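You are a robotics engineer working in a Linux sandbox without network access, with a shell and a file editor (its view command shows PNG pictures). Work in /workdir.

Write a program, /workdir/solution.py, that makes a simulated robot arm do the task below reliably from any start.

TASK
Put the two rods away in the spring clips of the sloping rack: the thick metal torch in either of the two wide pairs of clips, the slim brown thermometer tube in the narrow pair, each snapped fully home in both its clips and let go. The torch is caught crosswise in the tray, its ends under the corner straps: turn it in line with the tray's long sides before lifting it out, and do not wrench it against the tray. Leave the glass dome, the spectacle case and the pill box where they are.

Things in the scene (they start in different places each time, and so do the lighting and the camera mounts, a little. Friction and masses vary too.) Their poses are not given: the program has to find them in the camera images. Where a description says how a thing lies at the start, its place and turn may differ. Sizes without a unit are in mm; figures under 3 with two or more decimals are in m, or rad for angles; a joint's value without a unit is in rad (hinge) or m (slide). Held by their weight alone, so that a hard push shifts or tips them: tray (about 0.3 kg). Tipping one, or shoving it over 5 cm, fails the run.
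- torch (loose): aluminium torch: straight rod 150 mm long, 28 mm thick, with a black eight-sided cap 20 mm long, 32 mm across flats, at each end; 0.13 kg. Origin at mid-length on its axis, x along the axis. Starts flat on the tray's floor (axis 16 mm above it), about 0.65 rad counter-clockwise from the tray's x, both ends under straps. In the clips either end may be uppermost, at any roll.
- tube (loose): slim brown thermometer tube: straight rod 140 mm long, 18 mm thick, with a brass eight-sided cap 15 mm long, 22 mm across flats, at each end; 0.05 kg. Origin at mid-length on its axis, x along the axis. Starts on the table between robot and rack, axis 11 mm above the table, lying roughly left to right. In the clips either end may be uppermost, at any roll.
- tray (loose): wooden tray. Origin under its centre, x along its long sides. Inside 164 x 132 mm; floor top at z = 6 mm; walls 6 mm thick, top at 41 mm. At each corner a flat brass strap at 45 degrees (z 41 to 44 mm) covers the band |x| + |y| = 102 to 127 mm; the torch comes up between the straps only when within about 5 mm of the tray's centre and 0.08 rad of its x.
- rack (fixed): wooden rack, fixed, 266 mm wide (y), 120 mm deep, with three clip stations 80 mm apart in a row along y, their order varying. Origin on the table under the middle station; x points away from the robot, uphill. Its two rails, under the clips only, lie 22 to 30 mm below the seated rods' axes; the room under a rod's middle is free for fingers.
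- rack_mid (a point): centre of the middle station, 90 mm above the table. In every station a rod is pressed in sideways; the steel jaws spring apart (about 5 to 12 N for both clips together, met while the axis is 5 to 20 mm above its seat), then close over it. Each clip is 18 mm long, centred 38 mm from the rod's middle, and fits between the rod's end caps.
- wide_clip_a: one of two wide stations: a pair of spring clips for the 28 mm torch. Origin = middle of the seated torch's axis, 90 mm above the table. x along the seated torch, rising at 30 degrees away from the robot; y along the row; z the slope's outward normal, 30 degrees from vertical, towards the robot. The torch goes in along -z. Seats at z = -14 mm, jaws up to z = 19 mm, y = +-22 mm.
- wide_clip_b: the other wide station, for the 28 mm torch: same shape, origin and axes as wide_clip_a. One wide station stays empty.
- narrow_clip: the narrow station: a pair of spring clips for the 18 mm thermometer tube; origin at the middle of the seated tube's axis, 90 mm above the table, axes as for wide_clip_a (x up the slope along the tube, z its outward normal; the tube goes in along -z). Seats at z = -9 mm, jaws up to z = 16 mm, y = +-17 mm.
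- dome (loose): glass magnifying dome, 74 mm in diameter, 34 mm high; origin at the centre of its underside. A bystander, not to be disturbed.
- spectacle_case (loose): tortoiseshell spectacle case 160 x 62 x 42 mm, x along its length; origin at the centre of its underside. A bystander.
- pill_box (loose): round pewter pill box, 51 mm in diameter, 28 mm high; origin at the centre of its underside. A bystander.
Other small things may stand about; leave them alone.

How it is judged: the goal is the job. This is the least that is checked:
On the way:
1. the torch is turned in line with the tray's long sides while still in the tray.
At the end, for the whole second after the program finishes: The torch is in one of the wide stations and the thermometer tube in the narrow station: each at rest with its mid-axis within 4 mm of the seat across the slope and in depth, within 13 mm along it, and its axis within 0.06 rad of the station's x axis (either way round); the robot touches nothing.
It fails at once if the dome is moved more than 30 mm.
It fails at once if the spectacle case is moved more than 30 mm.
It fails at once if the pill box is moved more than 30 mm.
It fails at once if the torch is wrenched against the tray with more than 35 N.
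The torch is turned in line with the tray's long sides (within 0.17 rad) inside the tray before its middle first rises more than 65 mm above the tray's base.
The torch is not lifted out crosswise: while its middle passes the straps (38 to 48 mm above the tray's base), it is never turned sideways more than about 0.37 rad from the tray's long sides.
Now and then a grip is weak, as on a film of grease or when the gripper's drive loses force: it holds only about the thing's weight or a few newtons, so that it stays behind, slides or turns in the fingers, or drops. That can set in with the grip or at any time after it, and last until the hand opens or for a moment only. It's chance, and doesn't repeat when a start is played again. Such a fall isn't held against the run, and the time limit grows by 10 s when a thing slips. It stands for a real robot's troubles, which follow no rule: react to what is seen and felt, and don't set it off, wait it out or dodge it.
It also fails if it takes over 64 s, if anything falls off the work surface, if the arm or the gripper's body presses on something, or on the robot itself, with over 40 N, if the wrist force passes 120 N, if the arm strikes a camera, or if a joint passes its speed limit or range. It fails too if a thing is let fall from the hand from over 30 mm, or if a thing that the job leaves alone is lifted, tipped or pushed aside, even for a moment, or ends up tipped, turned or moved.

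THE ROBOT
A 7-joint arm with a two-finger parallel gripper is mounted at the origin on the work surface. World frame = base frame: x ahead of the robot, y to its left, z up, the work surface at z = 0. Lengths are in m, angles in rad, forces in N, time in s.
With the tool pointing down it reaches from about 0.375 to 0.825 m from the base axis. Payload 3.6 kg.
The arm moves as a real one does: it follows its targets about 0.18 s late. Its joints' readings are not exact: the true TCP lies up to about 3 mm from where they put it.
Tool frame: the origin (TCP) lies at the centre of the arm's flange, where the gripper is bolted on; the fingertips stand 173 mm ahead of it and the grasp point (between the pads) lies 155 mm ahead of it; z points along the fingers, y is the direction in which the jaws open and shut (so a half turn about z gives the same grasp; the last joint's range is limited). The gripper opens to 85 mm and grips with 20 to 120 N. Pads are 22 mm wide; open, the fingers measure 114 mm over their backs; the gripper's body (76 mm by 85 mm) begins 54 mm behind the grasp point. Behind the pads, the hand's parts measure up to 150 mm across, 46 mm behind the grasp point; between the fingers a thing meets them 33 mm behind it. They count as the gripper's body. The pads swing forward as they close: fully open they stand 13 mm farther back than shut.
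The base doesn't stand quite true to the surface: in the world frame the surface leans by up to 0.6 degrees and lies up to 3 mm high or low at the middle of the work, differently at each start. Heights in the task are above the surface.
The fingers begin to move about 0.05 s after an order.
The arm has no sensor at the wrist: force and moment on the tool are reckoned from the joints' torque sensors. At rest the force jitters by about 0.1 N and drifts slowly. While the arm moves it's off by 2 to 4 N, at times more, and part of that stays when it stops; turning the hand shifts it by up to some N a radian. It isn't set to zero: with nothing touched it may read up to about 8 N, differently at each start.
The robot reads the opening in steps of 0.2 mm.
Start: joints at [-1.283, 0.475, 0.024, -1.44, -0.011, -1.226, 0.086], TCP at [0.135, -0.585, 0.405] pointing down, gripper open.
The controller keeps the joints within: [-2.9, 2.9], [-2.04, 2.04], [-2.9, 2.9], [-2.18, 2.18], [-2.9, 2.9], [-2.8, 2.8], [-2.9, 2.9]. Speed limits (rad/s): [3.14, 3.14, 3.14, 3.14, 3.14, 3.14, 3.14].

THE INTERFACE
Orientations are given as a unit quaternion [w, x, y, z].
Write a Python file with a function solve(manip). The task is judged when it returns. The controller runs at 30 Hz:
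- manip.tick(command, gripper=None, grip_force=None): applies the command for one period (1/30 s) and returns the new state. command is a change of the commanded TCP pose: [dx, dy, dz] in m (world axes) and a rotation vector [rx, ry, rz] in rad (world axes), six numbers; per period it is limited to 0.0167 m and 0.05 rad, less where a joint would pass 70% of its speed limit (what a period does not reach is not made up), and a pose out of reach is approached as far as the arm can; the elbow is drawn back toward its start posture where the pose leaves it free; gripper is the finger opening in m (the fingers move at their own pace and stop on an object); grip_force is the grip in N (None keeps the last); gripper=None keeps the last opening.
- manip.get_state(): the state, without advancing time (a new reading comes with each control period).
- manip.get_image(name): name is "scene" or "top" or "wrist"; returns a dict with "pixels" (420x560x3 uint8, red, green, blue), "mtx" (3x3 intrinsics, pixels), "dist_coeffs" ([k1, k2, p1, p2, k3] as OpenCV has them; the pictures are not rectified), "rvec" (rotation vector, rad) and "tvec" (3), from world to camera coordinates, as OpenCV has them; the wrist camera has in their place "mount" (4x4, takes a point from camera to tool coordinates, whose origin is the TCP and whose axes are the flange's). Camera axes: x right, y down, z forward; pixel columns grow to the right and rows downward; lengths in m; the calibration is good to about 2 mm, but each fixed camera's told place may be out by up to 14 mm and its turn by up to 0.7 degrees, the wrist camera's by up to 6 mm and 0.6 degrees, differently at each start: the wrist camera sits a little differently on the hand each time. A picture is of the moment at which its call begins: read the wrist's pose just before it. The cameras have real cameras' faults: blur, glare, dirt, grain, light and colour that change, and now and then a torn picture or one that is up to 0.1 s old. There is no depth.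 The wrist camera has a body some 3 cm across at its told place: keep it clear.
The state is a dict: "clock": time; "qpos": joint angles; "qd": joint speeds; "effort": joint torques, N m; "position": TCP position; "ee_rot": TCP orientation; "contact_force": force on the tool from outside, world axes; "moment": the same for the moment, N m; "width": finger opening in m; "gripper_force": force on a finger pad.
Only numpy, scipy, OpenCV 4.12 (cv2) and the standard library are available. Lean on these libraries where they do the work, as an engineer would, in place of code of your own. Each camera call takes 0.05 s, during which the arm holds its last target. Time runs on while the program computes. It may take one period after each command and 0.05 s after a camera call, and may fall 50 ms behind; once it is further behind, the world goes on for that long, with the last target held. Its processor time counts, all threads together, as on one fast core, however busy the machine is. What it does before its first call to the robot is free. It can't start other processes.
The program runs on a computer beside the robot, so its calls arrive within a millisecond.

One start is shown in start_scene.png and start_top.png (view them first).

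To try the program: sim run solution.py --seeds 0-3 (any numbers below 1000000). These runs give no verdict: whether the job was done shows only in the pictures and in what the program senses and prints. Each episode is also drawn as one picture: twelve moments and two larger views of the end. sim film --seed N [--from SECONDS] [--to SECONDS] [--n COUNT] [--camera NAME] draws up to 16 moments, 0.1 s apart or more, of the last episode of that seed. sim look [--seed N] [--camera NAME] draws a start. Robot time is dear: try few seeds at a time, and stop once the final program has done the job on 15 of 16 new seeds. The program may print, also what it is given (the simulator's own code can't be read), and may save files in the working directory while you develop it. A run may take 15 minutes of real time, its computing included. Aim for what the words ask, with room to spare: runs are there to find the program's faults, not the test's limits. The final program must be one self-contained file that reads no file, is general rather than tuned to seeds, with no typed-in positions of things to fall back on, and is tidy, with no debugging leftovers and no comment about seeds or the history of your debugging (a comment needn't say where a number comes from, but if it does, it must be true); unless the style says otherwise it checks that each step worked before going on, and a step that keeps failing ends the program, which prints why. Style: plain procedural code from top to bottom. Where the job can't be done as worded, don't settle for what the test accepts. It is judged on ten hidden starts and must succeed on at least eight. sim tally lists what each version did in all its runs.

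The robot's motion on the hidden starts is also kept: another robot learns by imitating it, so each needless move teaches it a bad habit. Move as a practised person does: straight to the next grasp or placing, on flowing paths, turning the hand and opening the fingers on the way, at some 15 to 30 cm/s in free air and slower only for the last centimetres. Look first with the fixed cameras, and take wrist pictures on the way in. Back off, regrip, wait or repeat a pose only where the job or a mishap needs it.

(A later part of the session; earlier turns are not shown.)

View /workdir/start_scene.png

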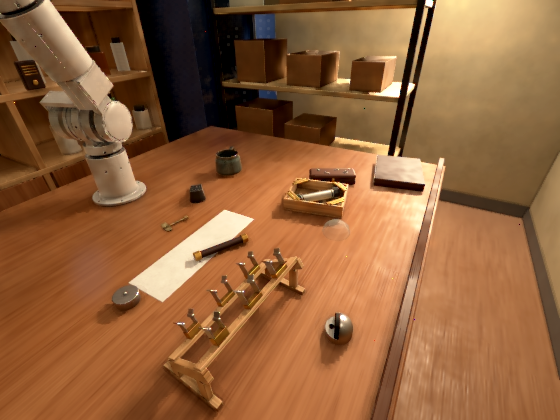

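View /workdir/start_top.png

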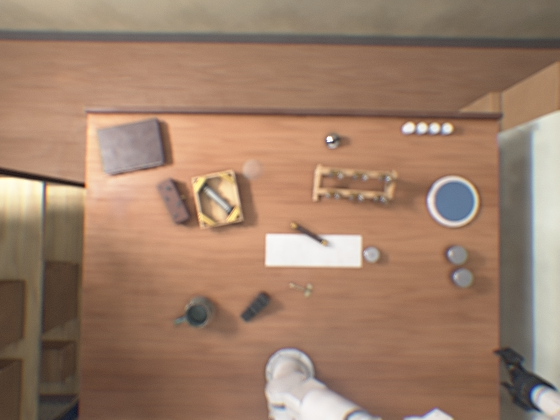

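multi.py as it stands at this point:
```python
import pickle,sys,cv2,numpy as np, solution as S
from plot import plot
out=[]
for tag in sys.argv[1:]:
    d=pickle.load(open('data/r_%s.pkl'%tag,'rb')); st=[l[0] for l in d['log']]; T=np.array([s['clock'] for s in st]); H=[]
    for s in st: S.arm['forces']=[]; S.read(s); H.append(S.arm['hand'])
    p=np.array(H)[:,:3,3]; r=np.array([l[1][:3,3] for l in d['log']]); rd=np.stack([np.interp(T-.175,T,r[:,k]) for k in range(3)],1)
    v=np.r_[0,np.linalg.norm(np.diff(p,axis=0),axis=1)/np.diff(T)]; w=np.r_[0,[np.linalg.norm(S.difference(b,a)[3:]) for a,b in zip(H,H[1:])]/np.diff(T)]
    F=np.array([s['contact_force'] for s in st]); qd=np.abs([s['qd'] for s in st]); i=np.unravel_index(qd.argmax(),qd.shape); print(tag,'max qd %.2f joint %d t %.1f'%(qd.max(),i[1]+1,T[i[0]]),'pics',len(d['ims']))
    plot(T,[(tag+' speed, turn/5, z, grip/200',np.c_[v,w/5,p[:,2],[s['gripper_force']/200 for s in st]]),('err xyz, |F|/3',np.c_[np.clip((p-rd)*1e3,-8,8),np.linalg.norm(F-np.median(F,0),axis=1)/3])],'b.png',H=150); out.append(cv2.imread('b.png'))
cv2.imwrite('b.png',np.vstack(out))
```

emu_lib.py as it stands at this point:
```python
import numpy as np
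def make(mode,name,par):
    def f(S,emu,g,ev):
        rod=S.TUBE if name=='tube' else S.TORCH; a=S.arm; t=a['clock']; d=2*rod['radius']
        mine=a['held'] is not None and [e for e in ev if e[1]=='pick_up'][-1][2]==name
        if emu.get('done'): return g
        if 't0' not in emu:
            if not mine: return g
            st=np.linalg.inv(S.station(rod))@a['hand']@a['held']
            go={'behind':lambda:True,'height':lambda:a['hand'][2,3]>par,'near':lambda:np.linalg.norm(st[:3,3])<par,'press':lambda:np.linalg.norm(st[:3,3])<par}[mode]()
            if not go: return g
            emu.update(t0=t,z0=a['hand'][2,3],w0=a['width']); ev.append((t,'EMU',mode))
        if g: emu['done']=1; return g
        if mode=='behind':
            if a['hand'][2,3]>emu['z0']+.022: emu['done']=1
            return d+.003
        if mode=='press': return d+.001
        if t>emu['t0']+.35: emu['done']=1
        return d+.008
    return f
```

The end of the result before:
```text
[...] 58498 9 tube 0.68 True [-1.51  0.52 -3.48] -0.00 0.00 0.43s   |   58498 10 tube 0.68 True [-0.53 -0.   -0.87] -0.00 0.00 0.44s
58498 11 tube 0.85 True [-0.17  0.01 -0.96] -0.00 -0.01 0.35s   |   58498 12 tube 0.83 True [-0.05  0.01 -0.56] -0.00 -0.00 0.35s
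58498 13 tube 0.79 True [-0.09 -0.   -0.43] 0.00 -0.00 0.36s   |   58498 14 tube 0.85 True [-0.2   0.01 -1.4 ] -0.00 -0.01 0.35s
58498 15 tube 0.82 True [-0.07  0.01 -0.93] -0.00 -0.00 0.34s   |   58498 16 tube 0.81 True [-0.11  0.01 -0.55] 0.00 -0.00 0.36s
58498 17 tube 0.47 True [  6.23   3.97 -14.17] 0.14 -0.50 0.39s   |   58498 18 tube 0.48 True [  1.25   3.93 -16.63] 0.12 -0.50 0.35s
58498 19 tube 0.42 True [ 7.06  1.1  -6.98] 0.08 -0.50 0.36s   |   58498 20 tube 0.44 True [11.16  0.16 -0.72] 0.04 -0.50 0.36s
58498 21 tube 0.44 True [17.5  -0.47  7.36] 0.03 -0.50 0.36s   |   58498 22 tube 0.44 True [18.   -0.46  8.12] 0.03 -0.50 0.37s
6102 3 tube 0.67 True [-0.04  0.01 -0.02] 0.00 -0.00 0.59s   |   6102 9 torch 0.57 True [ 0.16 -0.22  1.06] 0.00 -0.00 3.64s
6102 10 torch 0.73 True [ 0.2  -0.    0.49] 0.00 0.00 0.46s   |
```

```bash
cd /workdir && cat >> emu_lib.py <<'E'
def both(*specs):
    fs=[(make(*s),{}) for s in specs]
    def f(S,emu,g,ev):
        for h,st in fs: g=h(S,st,g,ev)
        return g
    return f
E
sed -i "s/'behind':lambda:True/'behind':lambda:S.path_end()[2,3]>a['hand'][2,3]+.015/" emu_lib.py
cat > emu.sh <<'E'
#!/bin/bash
echo "(lambda ns:(exec(open('/workdir/emu_lib.py').read(),ns),ns['both'])[1])({})($2)" > emu.txt; sim run dev.py --seeds $1; rm emu.txt
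E
chmod +x emu.sh; ./emu.sh 27 "('near','tube',.10),('behind','torch',0)"; ./emu.sh 28 "('press','tube',.03),('height','torch',.07)"
```

```text
seed 27: ran (30.67 s, 0.59 s of it while the program computed)
  peaks (forces smoothed over 0.04 s; joint_speed as a share of its limit): {'wrist_N': 21.97, 'joint_speed': 0.51}
  printed:
    the tube slipped on the way, or it or the rack could not be seen
    the tube is home
    the torch slipped on the way, or it or the rack could not be seen
    the torch is home
    log 17750 clock 29.4 votes {-1: -0.61, 0: 0.21, 1: -0.61}
seed 27 drawn, picture: /workdir/pics/film_37_27.png
1 run
seed 28: ran (38.13 s, 0.71 s of it while the program computed)
  peaks (forces smoothed over 0.04 s; joint_speed as a share of its limit): {'wrist_N': 27.53, 'joint_speed': 0.59}
  printed:
    the tube did not come down on its seat: gripping it afresh
    the tube is home
    the torch slipped on the way, or it or the rack could not be seen
    the torch is home
    log 34490 clock 36.7 votes {-1: -0.64, 0: -1.09, 1: 0.33}
seed 28 drawn, picture: /workdir/pics/film_38_28.png
1 run
```

```bash
cd /workdir && OMP_NUM_THREADS=1 python show.py 17750 | cut -c1-120; OMP_NUM_THREADS=1 python show.py 34490 | cut -c1-120; python multi.py 17750 34490; python -c "
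import cv2,numpy as np
cv2.imwrite('v.png',np.hstack([cv2.imread('pics/film_37_27.png'),cv2.imread('pics/film_38_28.png')]))"
```

View /workdir/a.png

View /workdir/b.png

View /workdir/v.png

```text
0.00 refit:rack             im1 sc 0.59  delta [-5.9 15.  -4.1] [-0.7 -2.2  7.3]  at [663.  -74.7  85.9]
0.43    EV pick_up tube
0.43    EV choose_grasp tube
0.43    EV choose_grasp -> True
0.43 calibrate_wrist:       im2 sc 0.83  delta [ 0.  -2.4 -2.2] [-0.4 -0.2  6.4]  at [ 137.3 -584.6  247.1]
2.75 fit_rod:tube           im3 sc 0.67  delta [ -7.2 -15.6   0.1] [-0.   0.4  0.3]  at [ 533.4 -120.6   11.1]
2.83 refit:rack             im3 sc 0.63  delta [-2.4 -1.3  1.4] [ 0.8 -0.2 12.4]  at [654.9 -77.8  91.4]
2.87 look_for_neighbours:tube im3 sc 0.50  delta [36.4 -0.9 -0. ] [-0. -0. -0.]  at [ 569.8 -121.5   28. ]
2.90    EV choose_grasp tube
2.90    EV choose_grasp -> True
3.30 fit_rod:tube           im4 sc 0.65  delta [1.8 0.6 2.3] [-0.   1.1 -4.3]  at [ 533.1 -122.4   13.4]
4.48    EV pick_up -> True
4.48    EV lift tube
4.48    EV lift -> True
4.48    EV press_home tube
6.02    EV EMU near
6.25 fit_rod:tube           im5 sc 0.09  delta [-0.3  0.3 -0. ] [0.  0.1 2.3]  at [578.3 -90.8 148.1]
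6.33 fit_rod:tube           im5 sc 0.31  delta [-28.8   0.7 -30.9] [  0.  267.2  -0. ]  at [566.1 -84.  108.2]
6.37 fit_rod:tube           im6 sc 0.08  delta [-0.3  0.   0. ] [-0.   0.   1.1]  at [583.9 -88.4 154.6]
6.45 fit_rod:tube           im6 sc 0.17  delta [-16.5   0.2  20.6] [  -0.1 -276.4    1.1]  at [561.2 -80.9 165.9]
6.48 fit_rod:tube           im7 sc 0.15  delta [-1.6  0.4  0. ] [ 0.  -0.   6.1]  at [587.8 -85.  158.5]
6.57 fit_rod:tube           im7 sc 0.16  delta [ 0.9 -0.1  0.8] [  0.  -38.    1.5]  at [588.1 -85.2 159.6]
6.70    EV press_home -> False
6.70    EV let_go tube
7.03    EV let_go -> None
7.03    EV find_again tube
8.27    EV seek tube
8.27 fit_rod:tube           im8 sc 0.05  delta [11.8 -9.5 -0. ] [ 0.  -0.  41.1]  at [609.  -91.3  11. ]
8.35 fit_rod:tube           im8 sc 0.05  delta [-0.2 -0.  -0. ] [ 0.  -0.   0.4]  at [608.8 -91.4  11. ]
8.38 fit_rod:tube           im8 sc 0.56  delta [-4.1  1.8  0.3] [ 0.  -0.   6.1]  at [ 534.3 -111.8   11.3]
8.49 fit_rod:tube           im8 sc 0.56  delta [-0.  -0.   0.1] [0.  0.  0.1]  at [ 534.3 -111.8   11.4]
8.53 fit_rod:tube           im8 sc 0.43  delta [ 1.4  1.4 -5.5] [   1.3 -163.6  109.4]  at [ 557.2 -105.5   64.5]
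8.56 fit_rod:tube           im8 sc 0.43  delta [ 0.  -0.  -0.1] [ 0.  -0.5  0.5]  at [ 557.2 -105.5   64.4]
8.59 fit_rod:tube           im8 sc 0.44  delta [-12.2  -3.4   7.5] [   2.2 -174.8  106.6]  at [ 556.3 -105.7   62.3]
8.62 fit_rod:tube           im8 sc 0.44  delta [-0.2 -0.1  0.3] [0.  1.1 1.2]  at [ 556.5 -105.7   62.6]
8.66 fit_rod:tube           im8 sc 0.41  delta [ 4.3  1.9 -8.3] [  0.5 -89.1 125.2]  at [ 564.4 -103.8   80.7]
8.69 fit_rod:tube           im8 sc 0.42  delta [ 5.6  1.9 -5.8] [  0.  -29.6  -5.1]  at [ 560.9 -104.5   73.2]
8.72 fit_rod:tube           im8 sc 0.29  delta [-8.9 -4.1  0.5] [   1.2 -175.   121.1]  at [ 551.6 -105.5   46.2]
8.76 fit_rod:tube           im8 sc 0.41  delta [ 0.2 -0.1  9.2] [  -0.2 -130.3    6.8]  at [ 547.  -103.6   54. ]
8.79 fit_rod:tube           im8 sc 0.49  delta [-1.1  3.4 -6.6] [  0.3 146.4  43.1]  at [ 543.4 -109.5   33.4]
8.82 fit_rod:tube           im8 sc 0.49  delta [-1.  -0.8  2.2] [-0.  11.5  7. ]  at [ 544.4 -109.1   35.7]
8.86 fit_rod:tube           im8 sc 0.20  delta [6.1 2.9 0. ] [ -0.    0.  -24.3]  at [ 647.8 -154.9   11. ]
8.95 fit_rod:tube           im8 sc 0.20  delta [0.1 0.  0. ] [-0.  -0.  -0.3]  at [ 647.8 -154.8   11. ]
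8.98 fit_rod:tube           im8 sc 0.18  delta [11.   3.  -5.5] [  0.  -61.6 -32.8]  at [ 652.7 -127.3   98.8]
9.02 fit_rod:tube           im8 sc 0.16  delta [ 0.3  0.  -0.1] [0.  2.2 0.2]  at [ 652.7 -127.    98.7]
9.05 fit_rod:tube           im8 sc 0.17  delta [11.9  3.2  3. ] [  0.1   6.1 -27.2]  at [ 651.4 -131.1   87.3]
9.08 fit_rod:tube           im8 sc 0.17  delta [-0.1  0.  -0.4] [0.  2.5 0.3]  at [ 651.4 -131.2   86.9]
9.12 fit_rod:tube           im8 sc 0.17  delta [ 12.8   2.5 -12.7] [  0.    1.  -28.4]  at [ 654.3 -120.7  111.7]
9.15 fit_rod:tube           im8 sc 0.17  delta [-0.1  0.  -0.5] [-0.   1.1  0.2]  at [ 654.2 -120.7  111.2]
9.18 fit_rod:tube           im8 sc 0.17  delta [ 8.1  4.2 -1.1] [  0.2  11.4 -25.6]  at [ 649.9 -137.4   73.3]
9.22 fit_rod:tube           im8 sc 0.17  delta [ 2.1 -0.1  1.2] [-0.   5.4  1.1]  at [ 650.1 -135.3   74.4]
9.25 fit_rod:tube           im8 sc 0.17  delta [ 7.8  4.2 -1.5] [  0.2  13.1 -26.5]  at [ 649.8 -137.7   72.9]
9.28 fit_rod:tube           im8 sc 0.17  delta [ 1.9 -0.1  0.9] [-0.   3.8  0.7]  at [ 650.  -135.8   73.9]
9.32 fit_rod:tube           im8 sc 0.23  delta [-14.3   6.3   0. ] [ -0.   -0.  -79.5]  at [652.6 -16.7  11. ]
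9.41 fit_rod:tube           im8 sc 0.21  delta [ 0.  -0.5  0. ] [-0. -0.  8.]  at [653.1 -16.7  11. ]
9.44 fit_rod:tube           im8 sc 0.17  delta [-4.6  0.3 -5.4] [ -0.4  84.2 -11.7]  at [661.1 -31.3  99.7]
9.47 fit_rod:tube           im8 sc 0.17  delta [ 0.1  0.  -0.1] [-0.   2.9  0.1]  at [661.1 -31.2  99.7]
9.51 fit_rod:tube           im8 sc 0.18  delta [-5.6  0.1  6.4] [-0.3 97.6 -9.8]  at [660.8 -27.   91.5]
9.54 fit_rod:tube           im8 sc 0.18  delta [-3.1 -0.3  5.1] [ 0.   2.6 -0.7]  at [661.  -29.6  97. ]
9.57 fit_rod:tube           im8 sc 0.15  delta [-12.6   0.6  -0.9] [  0.4  10.  -56.7]  at [661.1 -44.4 124.3]
9.66 fit_rod:tube           im8 sc 0.17  delta [-7.9  0.  -1. ] [-0.   8.9  2.6]  at [660.4 -52.2 123.5]
9.69 fit_rod:tube           im8 sc 0.16  delta [-1.6  1.  -0.4] [  0.   19.3 -15.4]  at [659.8 -20.6  74.7]
9.78 fit_rod:tube           im8 sc 0.17  delta [-2.7 -0.4  5. ] [ 0.   2.  -0.1]  at [660.1 -23.1  79.8]
9.81 fit_rod:tube           im8 sc 0.16  delta [-2.1  1.  -0.1] [  0.  15. -17.]  at [659.8 -21.1  74.9]
9.84 fit_rod:tube           im8 sc 0.16  delta [-2.7 -0.4  5.2] [ 0.  -0.2 -0.1]  at [660.1 -23.7  80.2]
9.88    EV seek -> True
9.88    EV find_again -> None
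9.88    EV pick_up tube
9.88    EV choose_grasp tube
9.88    EV choose_grasp -> True
10.41 fit_rod:tube           im9 sc 0.61  delta [-0.3 -0.2 -0.7] [-0.  -0.3  0.8]  at [ 534.  -111.9   10.7]
10.49 look_for_neighbours:tube im9 sc 0.32  delta [-49.   -8.4  -0.1] [-0. -0.  0.]  at [ 485.  -120.3   27.9]
10.53    EV choose_grasp tube
10.53    EV choose_grasp -> True
10.89 fit_rod:tube           im10 sc 0.68  delta [ 0.5 -0.2  1.3] [-0.  -0.3  6.7]  at [ 534.3 -112.3   12.1]
12.07    EV pick_up -> True
12.07    EV lift tube
12.07    EV lift -> True
12.07    EV press_home tube
13.07 fit_rod:tube           im11 sc 0.62  delta [ 0.2 -0.2  0. ] [-0.  -0.3 -5.9]  at [552.6 -95.3 129.6]
13.16 refit:rack             im11 sc 0.30  delta [ 2.4 -2.5  0.2] [-1.1 -1.7 -3.8]  at [657.1 -80.4  91.7]
13.22 fit_rod:tube           im12 sc 0.38  delta [ 0.1 -0.2  0. ] [-0.  -0.1 -7.9]  at [570.9 -88.3 150.9]
13.31 fit_rod:tube           im12 sc 0.48  delta [ 0.4 -0.  -0.6] [ -0.  -24.5  -0.7]  at [571.4 -88.4 150.5]
13.34 refit:rack             im12 sc 0.33  delta [ 2.6 -2.5  3.2] [-1.2 -0.4 -9.2]  at [657.3 -80.3  94.7]
13.44 fit_rod:tube           im13 sc 0.44  delta [ 0.2 -0.3  0. ] [-0.  -0.2 -1.1]  at [593.  -79.6 164.9]
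13.53 fit_rod:tube           im13 sc 0.50  delta [ 0.1 -0.1 -1.2] [ -0.  -26.   -1.4]  at [593.7 -79.8 163.9]
13.56 refit:rack             im13 sc 0.41  delta [ 1.8 -3.   3.4] [ -0.1  -1.6 -11.2]  at [656.6 -80.8  94.9]
13.69 fit_rod:tube           im14 sc 0.41  delta [ 0.  -0.3 -0. ] [ 0.   0.  -2.3]  at [609.2 -76.  163.7]
13.78 fit_rod:tube           im14 sc 0.52  delta [-0.3 -0.  -0.9] [-0.  -0.1 -0.6]  at [609.5 -76.  162.8]
13.81 refit:rack             im14 sc 0.58  delta [-0.6 -0.3 -0.5] [ 3.1 -5.1 -2.8]  at [656.  -81.1  94.3]
15.28    EV press_home -> True
15.28    EV let_go tube
15.51    EV let_go -> None
15.51    EV stays_home tube
15.94 fit_rod:tube           im15 sc 0.67  delta [-2.5  0.2 -0.2] [-0.  -1.4 -1.6]  at [648.8 -80.4  89.9]
16.02 fit_rod:tube           im15 sc 0.38  delta [ 0.1 -0.9 -0.1] [-0.   8.3  0.1]  at [641.8 -81.2 106.8]
16.06 fit_rod:tube           im15 sc 0.47  delta [-4.3 -0.5  0. ] [-0.  -1.4  4.8]  at [642.1 -80.8  97.8]
16.09 fit_rod:tube           im15 sc 0.39  delta [-7.7 -0.3 -0.5] [-0.   0.1 -0.9]  at [641.  -80.4  93.4]
16.12    EV stays_home -> True
16.12    EV pick_up torch
16.12    EV choose_grasp torch
16.12    EV choose_grasp -> True
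17.46 refit:tray             im16 sc 0.35  delta [-0.9 -4.5  2.7] [ -0.   -0.7 -29.1]  at [608.2 255.    2.7]
17.54 fit_rod:torch          im16 sc 0.48  delta [ 1.8 -3.6  0. ] [ -0.    0.1 -19.1]  at [611.6 252.8  24.7]
17.98 refit:tray             im17 sc 0.55  delta [ 0.4 -1.6  1.7] [ 2.1  1.4 -6.4]  at [608.4 253.3   4.4]
18.06 fit_rod:torch          im17 sc 0.69  delta [0.2 3.2 0.1] [0.  0.5 2.3]  at [610.4 254.   26.6]
19.16    EV pick_up -> True
19.16    EV lift torch
20.23 fit_rod:torch          im18 sc 0.77  delta [-0.  -0.5  0.1] [ 0.  -0.2  0. ]  at [608.3 252.8  28.5]
20.31 refit:tray             im18 sc 0.47  delta [ 0.7 -0.2  0.3] [-1.9 -1.4 -1.1]  at [609.1 253.1   4.7]
20.34    EV lift -> True
20.34    EV press_home torch
20.34    EV EMU behind
20.94    EV press_home -> False
20.94    EV let_go torch
21.27    EV let_go -> None
21.27    EV find_again torch
22.18    EV seek torch
22.18 refit:tray             im19 sc 0.63  delta [-0.4 -0.4 -0.1] [ 2.2 -0.3  2.9]  at [608.6 252.7   4.5]
22.26 fit_rod:torch          im19 sc 0.72  delta [-1.8  5.5  3.7] [-0.   1.  -2.9]  at [608.8 253.6  25.7]
22.29 fit_rod:torch          im19 sc 0.73  delta [ 0.1 -0.   0.4] [-0.   0.1 -0.1]  at [608.9 253.6  26.2]
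22.32    EV seek -> True
22.32    EV find_again -> None
22.32    EV pick_up torch
22.32    EV choose_grasp torch
22.32    EV choose_grasp -> True
22.32 refit:tray             im20 sc 0.63  delta [ 0.1  0.1 -0.1] [ 1.8 -0.8 -0.7]  at [608.7 252.7   4.5]
22.41 fit_rod:torch          im20 sc 0.73  delta [0. 0. 0.] [-0.   0.   0.5]  at [608.9 253.6  26.5]
22.94 refit:tray             im21 sc 0.60  delta [-0.1  0.2  0.4] [ 0.2  1.5 -0.6]  at [608.6 252.9   4.9]
23.02 fit_rod:torch          im21 sc 0.69  delta [ 0.2 -0.1  0.1] [-0.   0.3  0.1]  at [609.  253.6  27. ]
24.29    EV pick_up -> True
24.29    EV lift torch
25.02 fit_rod:torch          im22 sc 0.79  delta [ 0.5 -0.5  0.1] [ 0.  -0.2 -1.6]  at [607.6 252.1  28.7]
25.11 refit:tray             im22 sc 0.46  delta [ 0.4  0.2 -0.3] [-2.5 -1.3 -0.5]  at [609.  253.    4.7]
25.14    EV lift -> True
25.14    EV press_home torch
26.68 fit_rod:torch          im23 sc 0.76  delta [ 0.4 -0.6  0. ] [ 0.  -0.2 -1.3]  at [620.4  29.8 152.9]
26.76 refit:rack             im23 sc 0.45  delta [-0.4  0.4  2. ] [-0.5  0.3  3.7]  at [655.6 -80.7  96.4]
28.26    EV press_home -> True
28.26    EV let_go torch
28.49    EV let_go -> None
28.49    EV stays_home torch
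28.93 fit_rod:torch          im24 sc 0.61  delta [-4.1 -0.3 -0.2] [-0.  -1.2 -2.1]  at [651.5  -0.7  91.3]
29.01 fit_rod:torch          im24 sc 0.43  delta [-1.5 -0.2 -4.1] [-0.  52.3 -2.1]  at [646.7  -0.2 104.8]
29.04 fit_rod:torch          im24 sc 0.61  delta [-6.4 -0.3 -0.5] [ 0.   0.4 -5. ]  at [644.6  -0.3  99. ]
29.07 fit_rod:torch          im24 sc 0.35  delta [ 7.5 -0.1  0.1] [ 0.   6.4 -2.1]  at [655.8  -0.7 106.6]
29.11    EV stays_home -> True
0.00 refit:rack             im1 sc 0.65  delta [-1.5  0.9 -0.3] [-0.  -0.2 -2.4]  at [698.5 -57.1  89.7]
0.34    EV pick_up tube
0.34    EV choose_grasp tube
0.34    EV choose_grasp -> True
0.34 calibrate_wrist:       im2 sc 0.71  delta [ 2.1  3.8 -2.1] [ 0.3 -0.2  0.4]  at [ 143.8 -585.3  245. ]
2.66 fit_rod:tube           im3 sc 0.38  delta [ 9.3  2.1 -0.4] [  0.    0.1 -34.9]  at [ 532.8 -139.5   10.6]
2.74 fit_rod:tube           im4 sc 0.39  delta [9.6 1.9 0.8] [  0.    0.5 -28.4]  at [ 532.6 -139.8   11.8]
2.96 fit_rod:tube           im5 sc 0.52  delta [10.5  1.6  1. ] [  0.    0.8 -35.1]  at [ 532.1 -140.7   12. ]
3.04 look_for_neighbours:tube im5 sc 0.34  delta [-15.7  23.6   0.2] [-0. -0. -0.]  at [ 516.5 -117.1   28.2]
3.08    EV choose_grasp tube
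3.08    EV choose_grasp -> True
3.41 fit_rod:tube           im6 sc 0.55  delta [0.6 0.1 1.4] [ 0.   1.  -1.9]  at [ 532.1 -141.3   13.4]
4.59    EV pick_up -> True
4.59    EV lift tube
4.59    EV lift -> True
4.59    EV press_home tube
6.19 fit_rod:tube           im7 sc 0.49  delta [ 0.5 -0.3  0. ] [ 0.  -0.3 -2.2]  at [616.8 -32.6 150.8]
6.28 refit:rack             im7 sc 0.30  delta [-0.1 -0.7  1.2] [1.4 0.8 0.6]  at [700.  -69.3  91.2]
6.34 fit_rod:tube           im8 sc 0.54  delta [ 0.8 -0.3  0. ] [ 0.  -0.5 -0.4]  at [628.9 -17.2 158. ]
6.42 refit:rack             im8 sc 0.31  delta [0.6 0.5 3.7] [ 2.5 -1.2  8.1]  at [700.7 -68.2  93.7]
6.59 fit_rod:tube           im9 sc 0.58  delta [ 0.5 -0.3 -0. ] [ 0.  -0.2 -2.5]  at [644.5  -0.5 164.1]
6.67 refit:rack             im9 sc 0.48  delta [-1.3 -0.5  5.5] [-2.5 -3.2 -3.5]  at [698.8 -69.1  95.5]
6.78 fit_rod:tube           im10 sc 0.59  delta [ 0.6 -0.2  0. ] [-0.  -0.4 -3.3]  at [657.4   7.8 164. ]
6.86 refit:rack             im10 sc 0.55  delta [ 0.  -0.1 -0.1] [-0.5 -3.2  0.9]  at [698.8 -69.2  95.4]
7.49    EV EMU press
8.82 fit_rod:tube           im11 sc 0.13  delta [-7.2 -0.1 -0. ] [-0.   0.2 -0.3]  at [692.4  11.2  88.5]
8.91 fit_rod:tube           im11 sc 0.15  delta [-0.5  0.   0.4] [-0.  -2.7 -1.4]  at [688.9  11.6 107.7]
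8.94 fit_rod:tube           im11 sc 0.14  delta [-7.5  0.1  0.1] [-0.  -0.8  0.2]  at [686.9  11.7  97.8]
8.97 fit_rod:tube           im11 sc 0.16  delta [ 4.2 -0.5 -0.1] [-0.  -0.3 -0.9]  at [697.2  10.6 102.7]
9.01    EV press_home -> False
9.01    EV set_down tube
9.01    EV set_down -> None
9.01    EV let_go tube
9.24    EV let_go -> None
9.24    EV find_again tube
10.51    EV seek tube
10.51 fit_rod:tube           im12 sc 0.20  delta [-2.   1.2 -0. ] [ -0.   -0.  -27.8]  at [702.3  11.8  11. ]
10.59 fit_rod:tube           im12 sc 0.19  delta [-0.  0. -0.] [-0.   0.  -2.4]  at [702.3  11.8  11. ]
10.62 fit_rod:tube           im12 sc 0.40  delta [-9.2  3.6  0.1] [  0.   -0.  -17.5]  at [663.3  15.   11.1]
10.72 fit_rod:tube           im12 sc 0.40  delta [-0. -0.  0.] [-0.  -0.   0.4]  at [663.3  15.   11.1]
10.76 fit_rod:tube           im12 sc 0.58  delta [-2.3  1.5 -5.4] [  -0.  -100.4    1.3]  at [682.   14.6  76.9]
10.79 fit_rod:tube           im12 sc 0.57  delta [-3.1 -0.   3.5] [ 0.  18.3 -1.6]  at [683.4  14.6  81.4]
10.82 fit_rod:tube           im12 sc 0.56  delta [-10.9   1.8   2.8] [  -0.1 -120.5    1.4]  at [678.8  14.9  68.3]
10.86 fit_rod:tube           im12 sc 0.57  delta [-5.   0.1  5. ] [-0.  11.3 -1.4]  at [681.4  14.7  74.9]
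10.89 fit_rod:tube           im12 sc 0.53  delta [-5.1  1.1 -2.4] [-0.  -7.7 -5.5]  at [689.6  14.2 100.9]
10.93 fit_rod:tube           im12 sc 0.55  delta [ 1.4 -0.3 -1.4] [-0.  -5.4 -1.8]  at [689.1  14.5  99. ]
10.96 fit_rod:tube           im12 sc 0.38  delta [-14.6   2.    3.3] [   0.1 -186.4   -1.1]  at [675.4  15.1  63.1]
10.99 fit_rod:tube           im12 sc 0.50  delta [0.4 0.  4.8] [ -0.  -64.8   0.7]  at [672.4  15.2  66.9]
11.03 fit_rod:tube           im12 sc 0.48  delta [-12.5   2.4   0.9] [ -0.8 124.  -11. ]  at [679.8  14.4  51.4]
11.06 fit_rod:tube           im12 sc 0.49  delta [-3.3 -0.1  5.1] [ 0.  -1.7  1. ]  at [682.5  14.3  56.9]
11.09 fit_rod:tube           im12 sc 0.17  delta [-9.   9.2  0.1] [ 0.   0.  36.8]  at [676.8  31.1  11.1]
11.18 fit_rod:tube           im12 sc 0.22  delta [ 2.2  1.3 -0. ] [ 0.  -0.  -7.9]  at [677.9  33.3  11.1]
11.22 fit_rod:tube           im12 sc 0.20  delta [-4.6 -0.1 -6.3] [  -0.5   -9.1 -114.4]  at [708.4  21.4  90.9]
11.25 fit_rod:tube           im12 sc 0.21  delta [6.7 0.3 6.6] [ -0.5 -26.8 -37.7]  at [711.2  22.9  99.8]
11.28 fit_rod:tube           im12 sc 0.21  delta [-9.1 11.8 -4. ] [   0.2 -115.2  -67.4]  at [693.2  30.2  71.1]
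11.32 fit_rod:tube           im12 sc 0.21  delta [-8.9 -2.4 -1.1] [  -0.2 -103.2    4.3]  at [688.1  24.9  65.4]
11.35 fit_rod:tube           im12 sc 0.25  delta [-2.5 -4.3  3.3] [  -0.6  -85.6 -118.7]  at [713.4  15.4 120.5]
11.38 fit_rod:tube           im12 sc 0.24  delta [ 0.2 -0.1  0.4] [-0.  -2.  -1.3]  at [713.4  15.3 120.9]
11.42 fit_rod:tube           im12 sc 0.22  delta [-14.1   8.2   2.7] [ -1.4  15.6 -47.6]  at [687.5  24.5  62. ]
11.45 fit_rod:tube           im12 sc 0.23  delta [-3.   1.  -1.8] [-0.2 23.4 -6. ]  at [685.8  24.7  58.8]
11.48 fit_rod:tube           im12 sc 0.16  delta [-0.9 -2.3 -2.6] [ -0. -36. -11.]  at [703.1  21.7  66. ]
11.52 fit_rod:tube           im12 sc 0.18  delta [ 9.1 -0.9 -0.4] [  0.5  64.4 -17. ]  at [711.4  25.6  65.9]
11.55 fit_rod:tube           im12 sc 0.19  delta [-2.9  1.3  0. ] [   0.     0.  -143.4]  at [700.1   3.8  11. ]
11.63 fit_rod:tube           im12 sc 0.19  delta [-0.5  0.1 -0. ] [ 0.   0.  -8.8]  at [699.8   3.4  11. ]
11.67 fit_rod:tube           im12 sc 0.27  delta [-16.4   3.3  -2.2] [  -2.4 -106.3   62.3]  at [712.3  -7.8 101.3]
11.70 fit_rod:tube           im12 sc 0.28  delta [-0.4  0.1 -0.3] [-0.  17.2  5.1]  at [712.1  -8.  101. ]
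11.73 fit_rod:tube           im12 sc 0.29  delta [-13.4   1.7   7.6] [ -2.2 -25.4  75.9]  at [710.3  -7.   91.5]
11.77 fit_rod:tube           im12 sc 0.21  delta [-0.7  0.7 -2.7] [-0.  23.5  6.9]  at [709.6  -6.9  88.7]
11.80 fit_rod:tube           im12 sc 0.17  delta [-13.8  -3.9   0.4] [ -0.3 -21.6   9. ]  at [723.6  -8.4 124.3]
11.83 fit_rod:tube           im12 sc 0.16  delta [-5.1  0.2 -3.4] [-0.  22.3  1.2]  at [721.9 -12.4 120. ]
11.87 fit_rod:tube           im12 sc 0.29  delta [-10.2   0.8  14.9] [-2.4 64.2 75. ]  at [709.6  -6.5  88.1]
11.90 fit_rod:tube           im12 sc 0.21  delta [-0.3 -0.2  1.3] [-0.  15.7  8.7]  at [709.6  -7.   89.3]
11.93 fit_rod:tube           im12 sc 0.21  delta [-13.1   3.4  -1.4] [ -0.6  15.2 113.2]  at [707.3  -5.1  74.8]
11.97 fit_rod:tube           im12 sc 0.20  delta [-0.1  0.1 -0.3] [-0.   2.9  2.5]  at [707.1  -5.2  74.5]
12.00    EV seek -> True
12.00    EV find_again -> None
12.00 fit_rod:tube           im13 sc 0.37  delta [-7.9  2.2 -0.1] [-0.  -0.5 -3.1]  at [692.   13.5  88.1]
12.08 fit_rod:tube           im13 sc 0.49  delta [ 2.5  1.3 -0.3] [-0.  -9.7  8.7]  at [691.9  12.7 108.7]
12.12 fit_rod:tube           im13 sc 0.34  delta [ 2.8  1.6 -0.7] [-0.  -7.1  0.1]  at [697.1  12.6 100.1]
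12.15 fit_rod:tube           im13 sc 0.37  delta [10.6  1.7 -0.2] [-0.   1.3  3.1]  at [702.   12.4 107. ]
12.18    EV pick_up tube
12.18    EV choose_grasp tube
12.18    EV choose_grasp -> True
12.18 fit_rod:tube           im14 sc 0.51  delta [-0.4  0.1 -0.3] [-0.   0.3  7.9]  at [691.7  12.9 108.2]
12.27 look_for_neighbours:tube im14 sc 0.00  delta [0. 0. 0.] [0. 0. 0.]  at [691.7  12.9  28. ]
12.30    EV choose_grasp tube
12.30    EV choose_grasp -> True
12.80 fit_rod:tube           im15 sc 0.47  delta [-3.5  0.1 -1.5] [ -0.    0.6 -12.2]  at [689.5  13.1 105.1]
12.88 fit_rod:tube           im16 sc 0.51  delta [-0.6 -0.5 -0.6] [ -0.    0.8 -11.4]  at [689.3  12.6 104.2]
14.30    EV pick_up -> True
14.30    EV lift tube
14.30    EV lift -> True
14.30    EV press_home tube
14.30 fit_rod:tube           im17 sc 0.40  delta [-0.2 -0.3 -0. ] [-0.   0.1 -1.1]  at [689.1  12.4 104.1]
14.38 fit_rod:tube           im17 sc 0.48  delta [-1.5 -0.2 -2.1] [-0.1 60.  -3. ]  at [688.9  12.2 101.6]
14.42 refit:rack             im17 sc 0.48  delta [ 0.2 -0.3 -0.1] [ 2.3 -3.5  2.6]  at [699.  -69.5  95.3]
14.45 fit_rod:tube           im18 sc 0.39  delta [-0.1 -0.3 -0. ] [ 0.   0.  -1.2]  at [689.   13.  104.3]
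14.53 fit_rod:tube           im18 sc 0.50  delta [-1.9 -0.1 -1.3] [-0.1 94.7 -2. ]  at [688.   13.  102.1]
14.57 refit:rack             im18 sc 0.52  delta [-0.   0.1  0.1] [ 0.5 -3.1 -2.4]  at [698.9 -69.4  95.4]
15.80    EV press_home -> True
15.80    EV let_go tube
16.03    EV let_go -> None
16.03    EV stays_home tube
16.47 fit_rod:tube           im19 sc 0.63  delta [-2.2 -0.   0.1] [0.  1.  1.2]  at [696.8  10.8  91.3]
16.55 fit_rod:tube           im19 sc 0.42  delta [ 2.2  1.4 -0.4] [ 0.  -1.3 -3.1]  at [691.8  12.5 108.6]
16.58 fit_rod:tube           im19 sc 0.54  delta [-3.8  0.7 -0. ] [-0.  -2.2 -2.1]  at [690.7  11.9  98.9]
16.62 fit_rod:tube           im19 sc 0.41  delta [-7.6 -0.5 -0.1] [ 0.   0.2 -3.6]  at [688.7  10.8  94.7]
16.65    EV stays_home -> True
16.65    EV pick_up torch
16.65    EV choose_grasp torch
16.65    EV choose_grasp -> True
17.75 refit:tray             im20 sc 0.50  delta [8.  1.7 2.7] [ 1.4 -4.3 -9.1]  at [464.3 190.9   2.7]
17.83 fit_rod:torch          im20 sc 0.57  delta [-1.5 -0.2 -0. ] [ 0.  -0.2 24.5]  at [462.9 190.1  24.6]
18.23 refit:tray             im21 sc 0.48  delta [-0.3 -0.4  0.3] [0.5 0.9 1.2]  at [464.  190.6   2.9]
18.32 fit_rod:torch          im21 sc 0.79  delta [-0.2  0.5 -0. ] [-0.  -0.1  2.3]  at [462.1 190.2  24.9]
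19.45    EV pick_up -> True
19.45    EV lift torch
20.55 fit_rod:torch          im22 sc 0.78  delta [-0.5 -0.3  0.1] [ 0.  -0.3 -2. ]  at [463.1 189.9  27.1]
20.63 refit:tray             im22 sc 0.41  delta [ 0.7 -1.   0.2] [-3.9 -3.1 -3.4]  at [464.3 189.4   3.1]
20.67    EV lift -> True
20.67    EV press_home torch
21.20    EV EMU height
21.77    EV press_home -> False
21.77    EV let_go torch
22.10    EV let_go -> None
22.10    EV find_again torch
23.10    EV seek torch
23.10 refit:tray             im23 sc 0.73  delta [0.6 0.3 0. ] [ 0.5 -0.   6.3]  at [465.  189.5   3.1]
23.18 fit_rod:torch          im23 sc 0.14  delta [-5.6  2.1 -0.4] [ 0.  -0.1 25.3]  at [528.9  95.7  15.6]
23.22 fit_rod:torch          im23 sc 0.14  delta [-0.  -0.  -0.1] [ 0.  -0.  -0.3]  at [528.9  95.7  15.5]
23.25 fit_rod:torch          im23 sc 0.15  delta [-10.7  -3.4   0.1] [  0.   -0.  143.6]  at [502.3  42.6  16.1]
23.35 fit_rod:torch          im23 sc 0.14  delta [-0.  0.  0.] [-0.  -0.   0.6]  at [502.3  42.6  16.1]
23.38 fit_rod:torch          im23 sc 0.14  delta [-3.9 -4.5 -0.2] [-0.   0.  74.4]  at [511.   43.   21.8]
23.42 fit_rod:torch          im23 sc 0.14  delta [-0. -0. -0.] [0.  0.  0.1]  at [511.   43.   21.7]
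23.45 fit_rod:torch          im23 sc 0.13  delta [-10.5   0.1  -2.4] [ 0.3 53.9 65.4]  at [515.7  51.4  57.6]
23.48 fit_rod:torch          im23 sc 0.13  delta [-0.1  0.  -0.3] [ 0.  -0.6 -1.8]  at [515.7  51.4  57.3]
23.52 fit_rod:torch          im23 sc 0.11  delta [-7.6 -4.7  2.2] [  1.1 -20.3 115.3]  at [514.2  44.7  45.2]
23.55 fit_rod:torch          im23 sc 0.11  delta [0.  0.1 0.4] [ 0.  -2.7  2.5]  at [514.2  44.8  45.6]
23.58 fit_rod:torch          im23 sc 0.11  delta [0.3 0.7 1. ] [ 0.1 -6.8 40.7]  at [520.2  50.9  42.1]
23.62 fit_rod:torch          im23 sc 0.11  delta [-0.3  0.1 -0.4] [0.  2.7 5.1]  at [520.1  50.9  41.6]
23.65 fit_rod:torch          im23 sc 0.26  delta [ -5.1 -10.6  -0. ] [  0.   -0.  -51.9]  at [470.  140.4  16. ]
23.76 fit_rod:torch          im23 sc 0.24  delta [-0.2 -0.2 -0. ] [ 0.  -0.  -3.9]  at [469.9 140.1  15.9]
23.79 fit_rod:torch          im23 sc 0.25  delta [ -6.2 -10.6  -0. ] [ -0.   -0.  -30.8]  at [471.9 138.3  22. ]
23.82 fit_rod:torch          im23 sc 0.20  delta [-0.1 -0.3  0. ] [-0.   0.   4.8]  at [472. 138.  22.]
23.86 fit_rod:torch          im23 sc 0.22  delta [-1.6 -8.2  3. ] [ -0.5 -26.7 -46.5]  at [492.2 133.1  63. ]
23.89 fit_rod:torch          im23 sc 0.23  delta [ 0.2  1.5 -4.8] [  0.3 -47.3  -7.5]  at [491.7 134.5  58.2]
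23.93 fit_rod:torch          im23 sc 0.24  delta [-4.9  7.7  0.1] [  0.5 117.7  12.9]  at [472.5 149.9  42.5]
24.01 fit_rod:torch          im23 sc 0.28  delta [-7.5 -0.1  5.9] [-0.  -5.  -2.6]  at [468.6 147.3  50.8]
24.04 fit_rod:torch          im23 sc 0.24  delta [10.2  3.2 -1.1] [-0.7 36.1 26.7]  at [487.4 153.8  42.7]
24.07 fit_rod:torch          im23 sc 0.23  delta [-0.   0.3  0. ] [ 0.   2.8 -2.9]  at [487.2 154.   42.7]
24.11 fit_rod:torch          im23 sc 0.14  delta [-15.9   2.7   0.1] [ -0.    0.1 150.9]  at [501.6  52.8  16.1]
24.19 fit_rod:torch          im23 sc 0.16  delta [-0.   2.3 -0. ] [ 0.  -0.  30.6]  at [499.4  53.7  16. ]
24.23 fit_rod:torch          im23 sc 0.12  delta [-3.3  6.4 -0.2] [-0.   0.  78.2]  at [507.3  65.7  21.8]
24.26 fit_rod:torch          im23 sc 0.14  delta [12. -1. -0.] [-0.   0.  -7.1]  at [514.   75.7  21.8]
24.29 fit_rod:torch          im23 sc 0.15  delta [-13.8  -1.2  -1.9] [ -4.1 -58.7  89.2]  at [519.6  54.9  58.1]
24.32 fit_rod:torch          im23 sc 0.13  delta [ 0.  -0.2 -0.2] [ 0.   5.8 -6.2]  at [519.8  54.9  58. ]
24.36 fit_rod:torch          im23 sc 0.14  delta [-14.1   1.6   1.4] [   1.9 -113.4  124.3]  at [511.8  55.9  46.3]
24.39 fit_rod:torch          im23 sc 0.18  delta [-7.3 -0.4 -0.5] [ 0.1 -4.9 39.5]  at [509.   49.2  47. ]
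24.43 fit_rod:torch          im23 sc 0.20  delta [-5.6  4.1 -1.9] [  0.7 -40.1  16.7]  at [514.3  64.2  37.7]
24.46 fit_rod:torch          im23 sc 0.20  delta [ 0.5 -0.2  0.6] [  0.  -10.6  -4.2]  at [514.6  64.3  38.4]
24.49    EV seek -> False
29.48    EV seek torch
29.48 refit:tray             im25 sc 0.60  delta [-0.5 -0.3 -0.5] [ 1.  -1.2 -3.4]  at [464.5 189.3   2.6]
29.56 fit_rod:torch          im25 sc 0.80  delta [-10.8   2.5   2. ] [ 0.  -0.1  0.9]  at [469.8 185.9  24. ]
29.59 fit_rod:torch          im25 sc 0.80  delta [-0.  -0.   0.2] [0.  0.1 0. ]  at [469.8 185.9  24.2]
29.62    EV seek -> True
29.62    EV find_again -> None
29.62    EV pick_up torch
29.62    EV choose_grasp torch
29.62    EV choose_grasp -> True
29.62 refit:tray             im26 sc 0.59  delta [-0.  0.  0.] [ 1.  -0.9 -0. ]  at [464.5 189.3   2.7]
29.71 fit_rod:torch          im26 sc 0.81  delta [ 0.2 -0.  -0. ] [-0.  -0.1  0.3]  at [470.  185.9  24.7]
30.27 refit:tray             im27 sc 0.61  delta [ 0.2  0.1 -0. ] [ 3.   1.3 -0.6]  at [464.7 189.3   2.7]
30.36 fit_rod:torch          im27 sc 0.71  delta [-0.2  0.   0.1] [-0.   0.3 -0.4]  at [470.  185.9  24.8]
31.46    EV pick_up -> True
31.46    EV lift torch
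32.12 fit_rod:torch          im28 sc 0.76  delta [-0.2 -0.3  0.1] [-0.  -0.3 -1. ]  at [464.5 189.6  26.1]
32.21 refit:tray             im28 sc 0.44  delta [-0.3 -0.3  0.4] [-3.2 -3.  -0.3]  at [464.4 189.1   3. ]
32.24    EV lift -> True
32.24    EV press_home torch
34.04 fit_rod:torch          im29 sc 0.43  delta [-0.2 -0.2  0.1] [-0.  -0.3  0.9]  at [644.1 -56.2 151.3]
34.12 fit_rod:torch          im29 sc 0.46  delta [ 0.2 -0.1  1.3] [-0.1 -2.9 -1.5]  at [643.6 -56.2 152.6]
34.16 refit:rack             im29 sc 0.35  delta [0.5 0.  0.8] [-0.8 -0.3 -3.2]  at [699.4 -69.5  96.2]
35.56    EV press_home -> True
35.56    EV let_go torch
35.79    EV let_go -> None
35.79    EV stays_home torch
36.23 fit_rod:torch          im30 sc 0.70  delta [-4.4  0.2 -0. ] [ 0.  -3.8  2. ]  at [690.5 -68.6  90.9]
36.31 fit_rod:torch          im30 sc 0.41  delta [ 0.   1.1 -1.6] [-0.   8.3  1.7]  at [686.  -67.5 107.2]
36.34 fit_rod:torch          im30 sc 0.62  delta [-6.8  0.2 -0.7] [-0.   0.6  4.7]  at [683.4 -68.3  98.2]
36.38 fit_rod:torch          im30 sc 0.36  delta [6.5 0.1 0.7] [ 0.   8.5 -2.9]  at [693.8 -68.9 105.9]
36.41    EV stays_home -> True
17750 max qd 1.60 joint 6 t 7.6 pics 25
34490 max qd 1.84 joint 6 t 12.7 pics 31
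```

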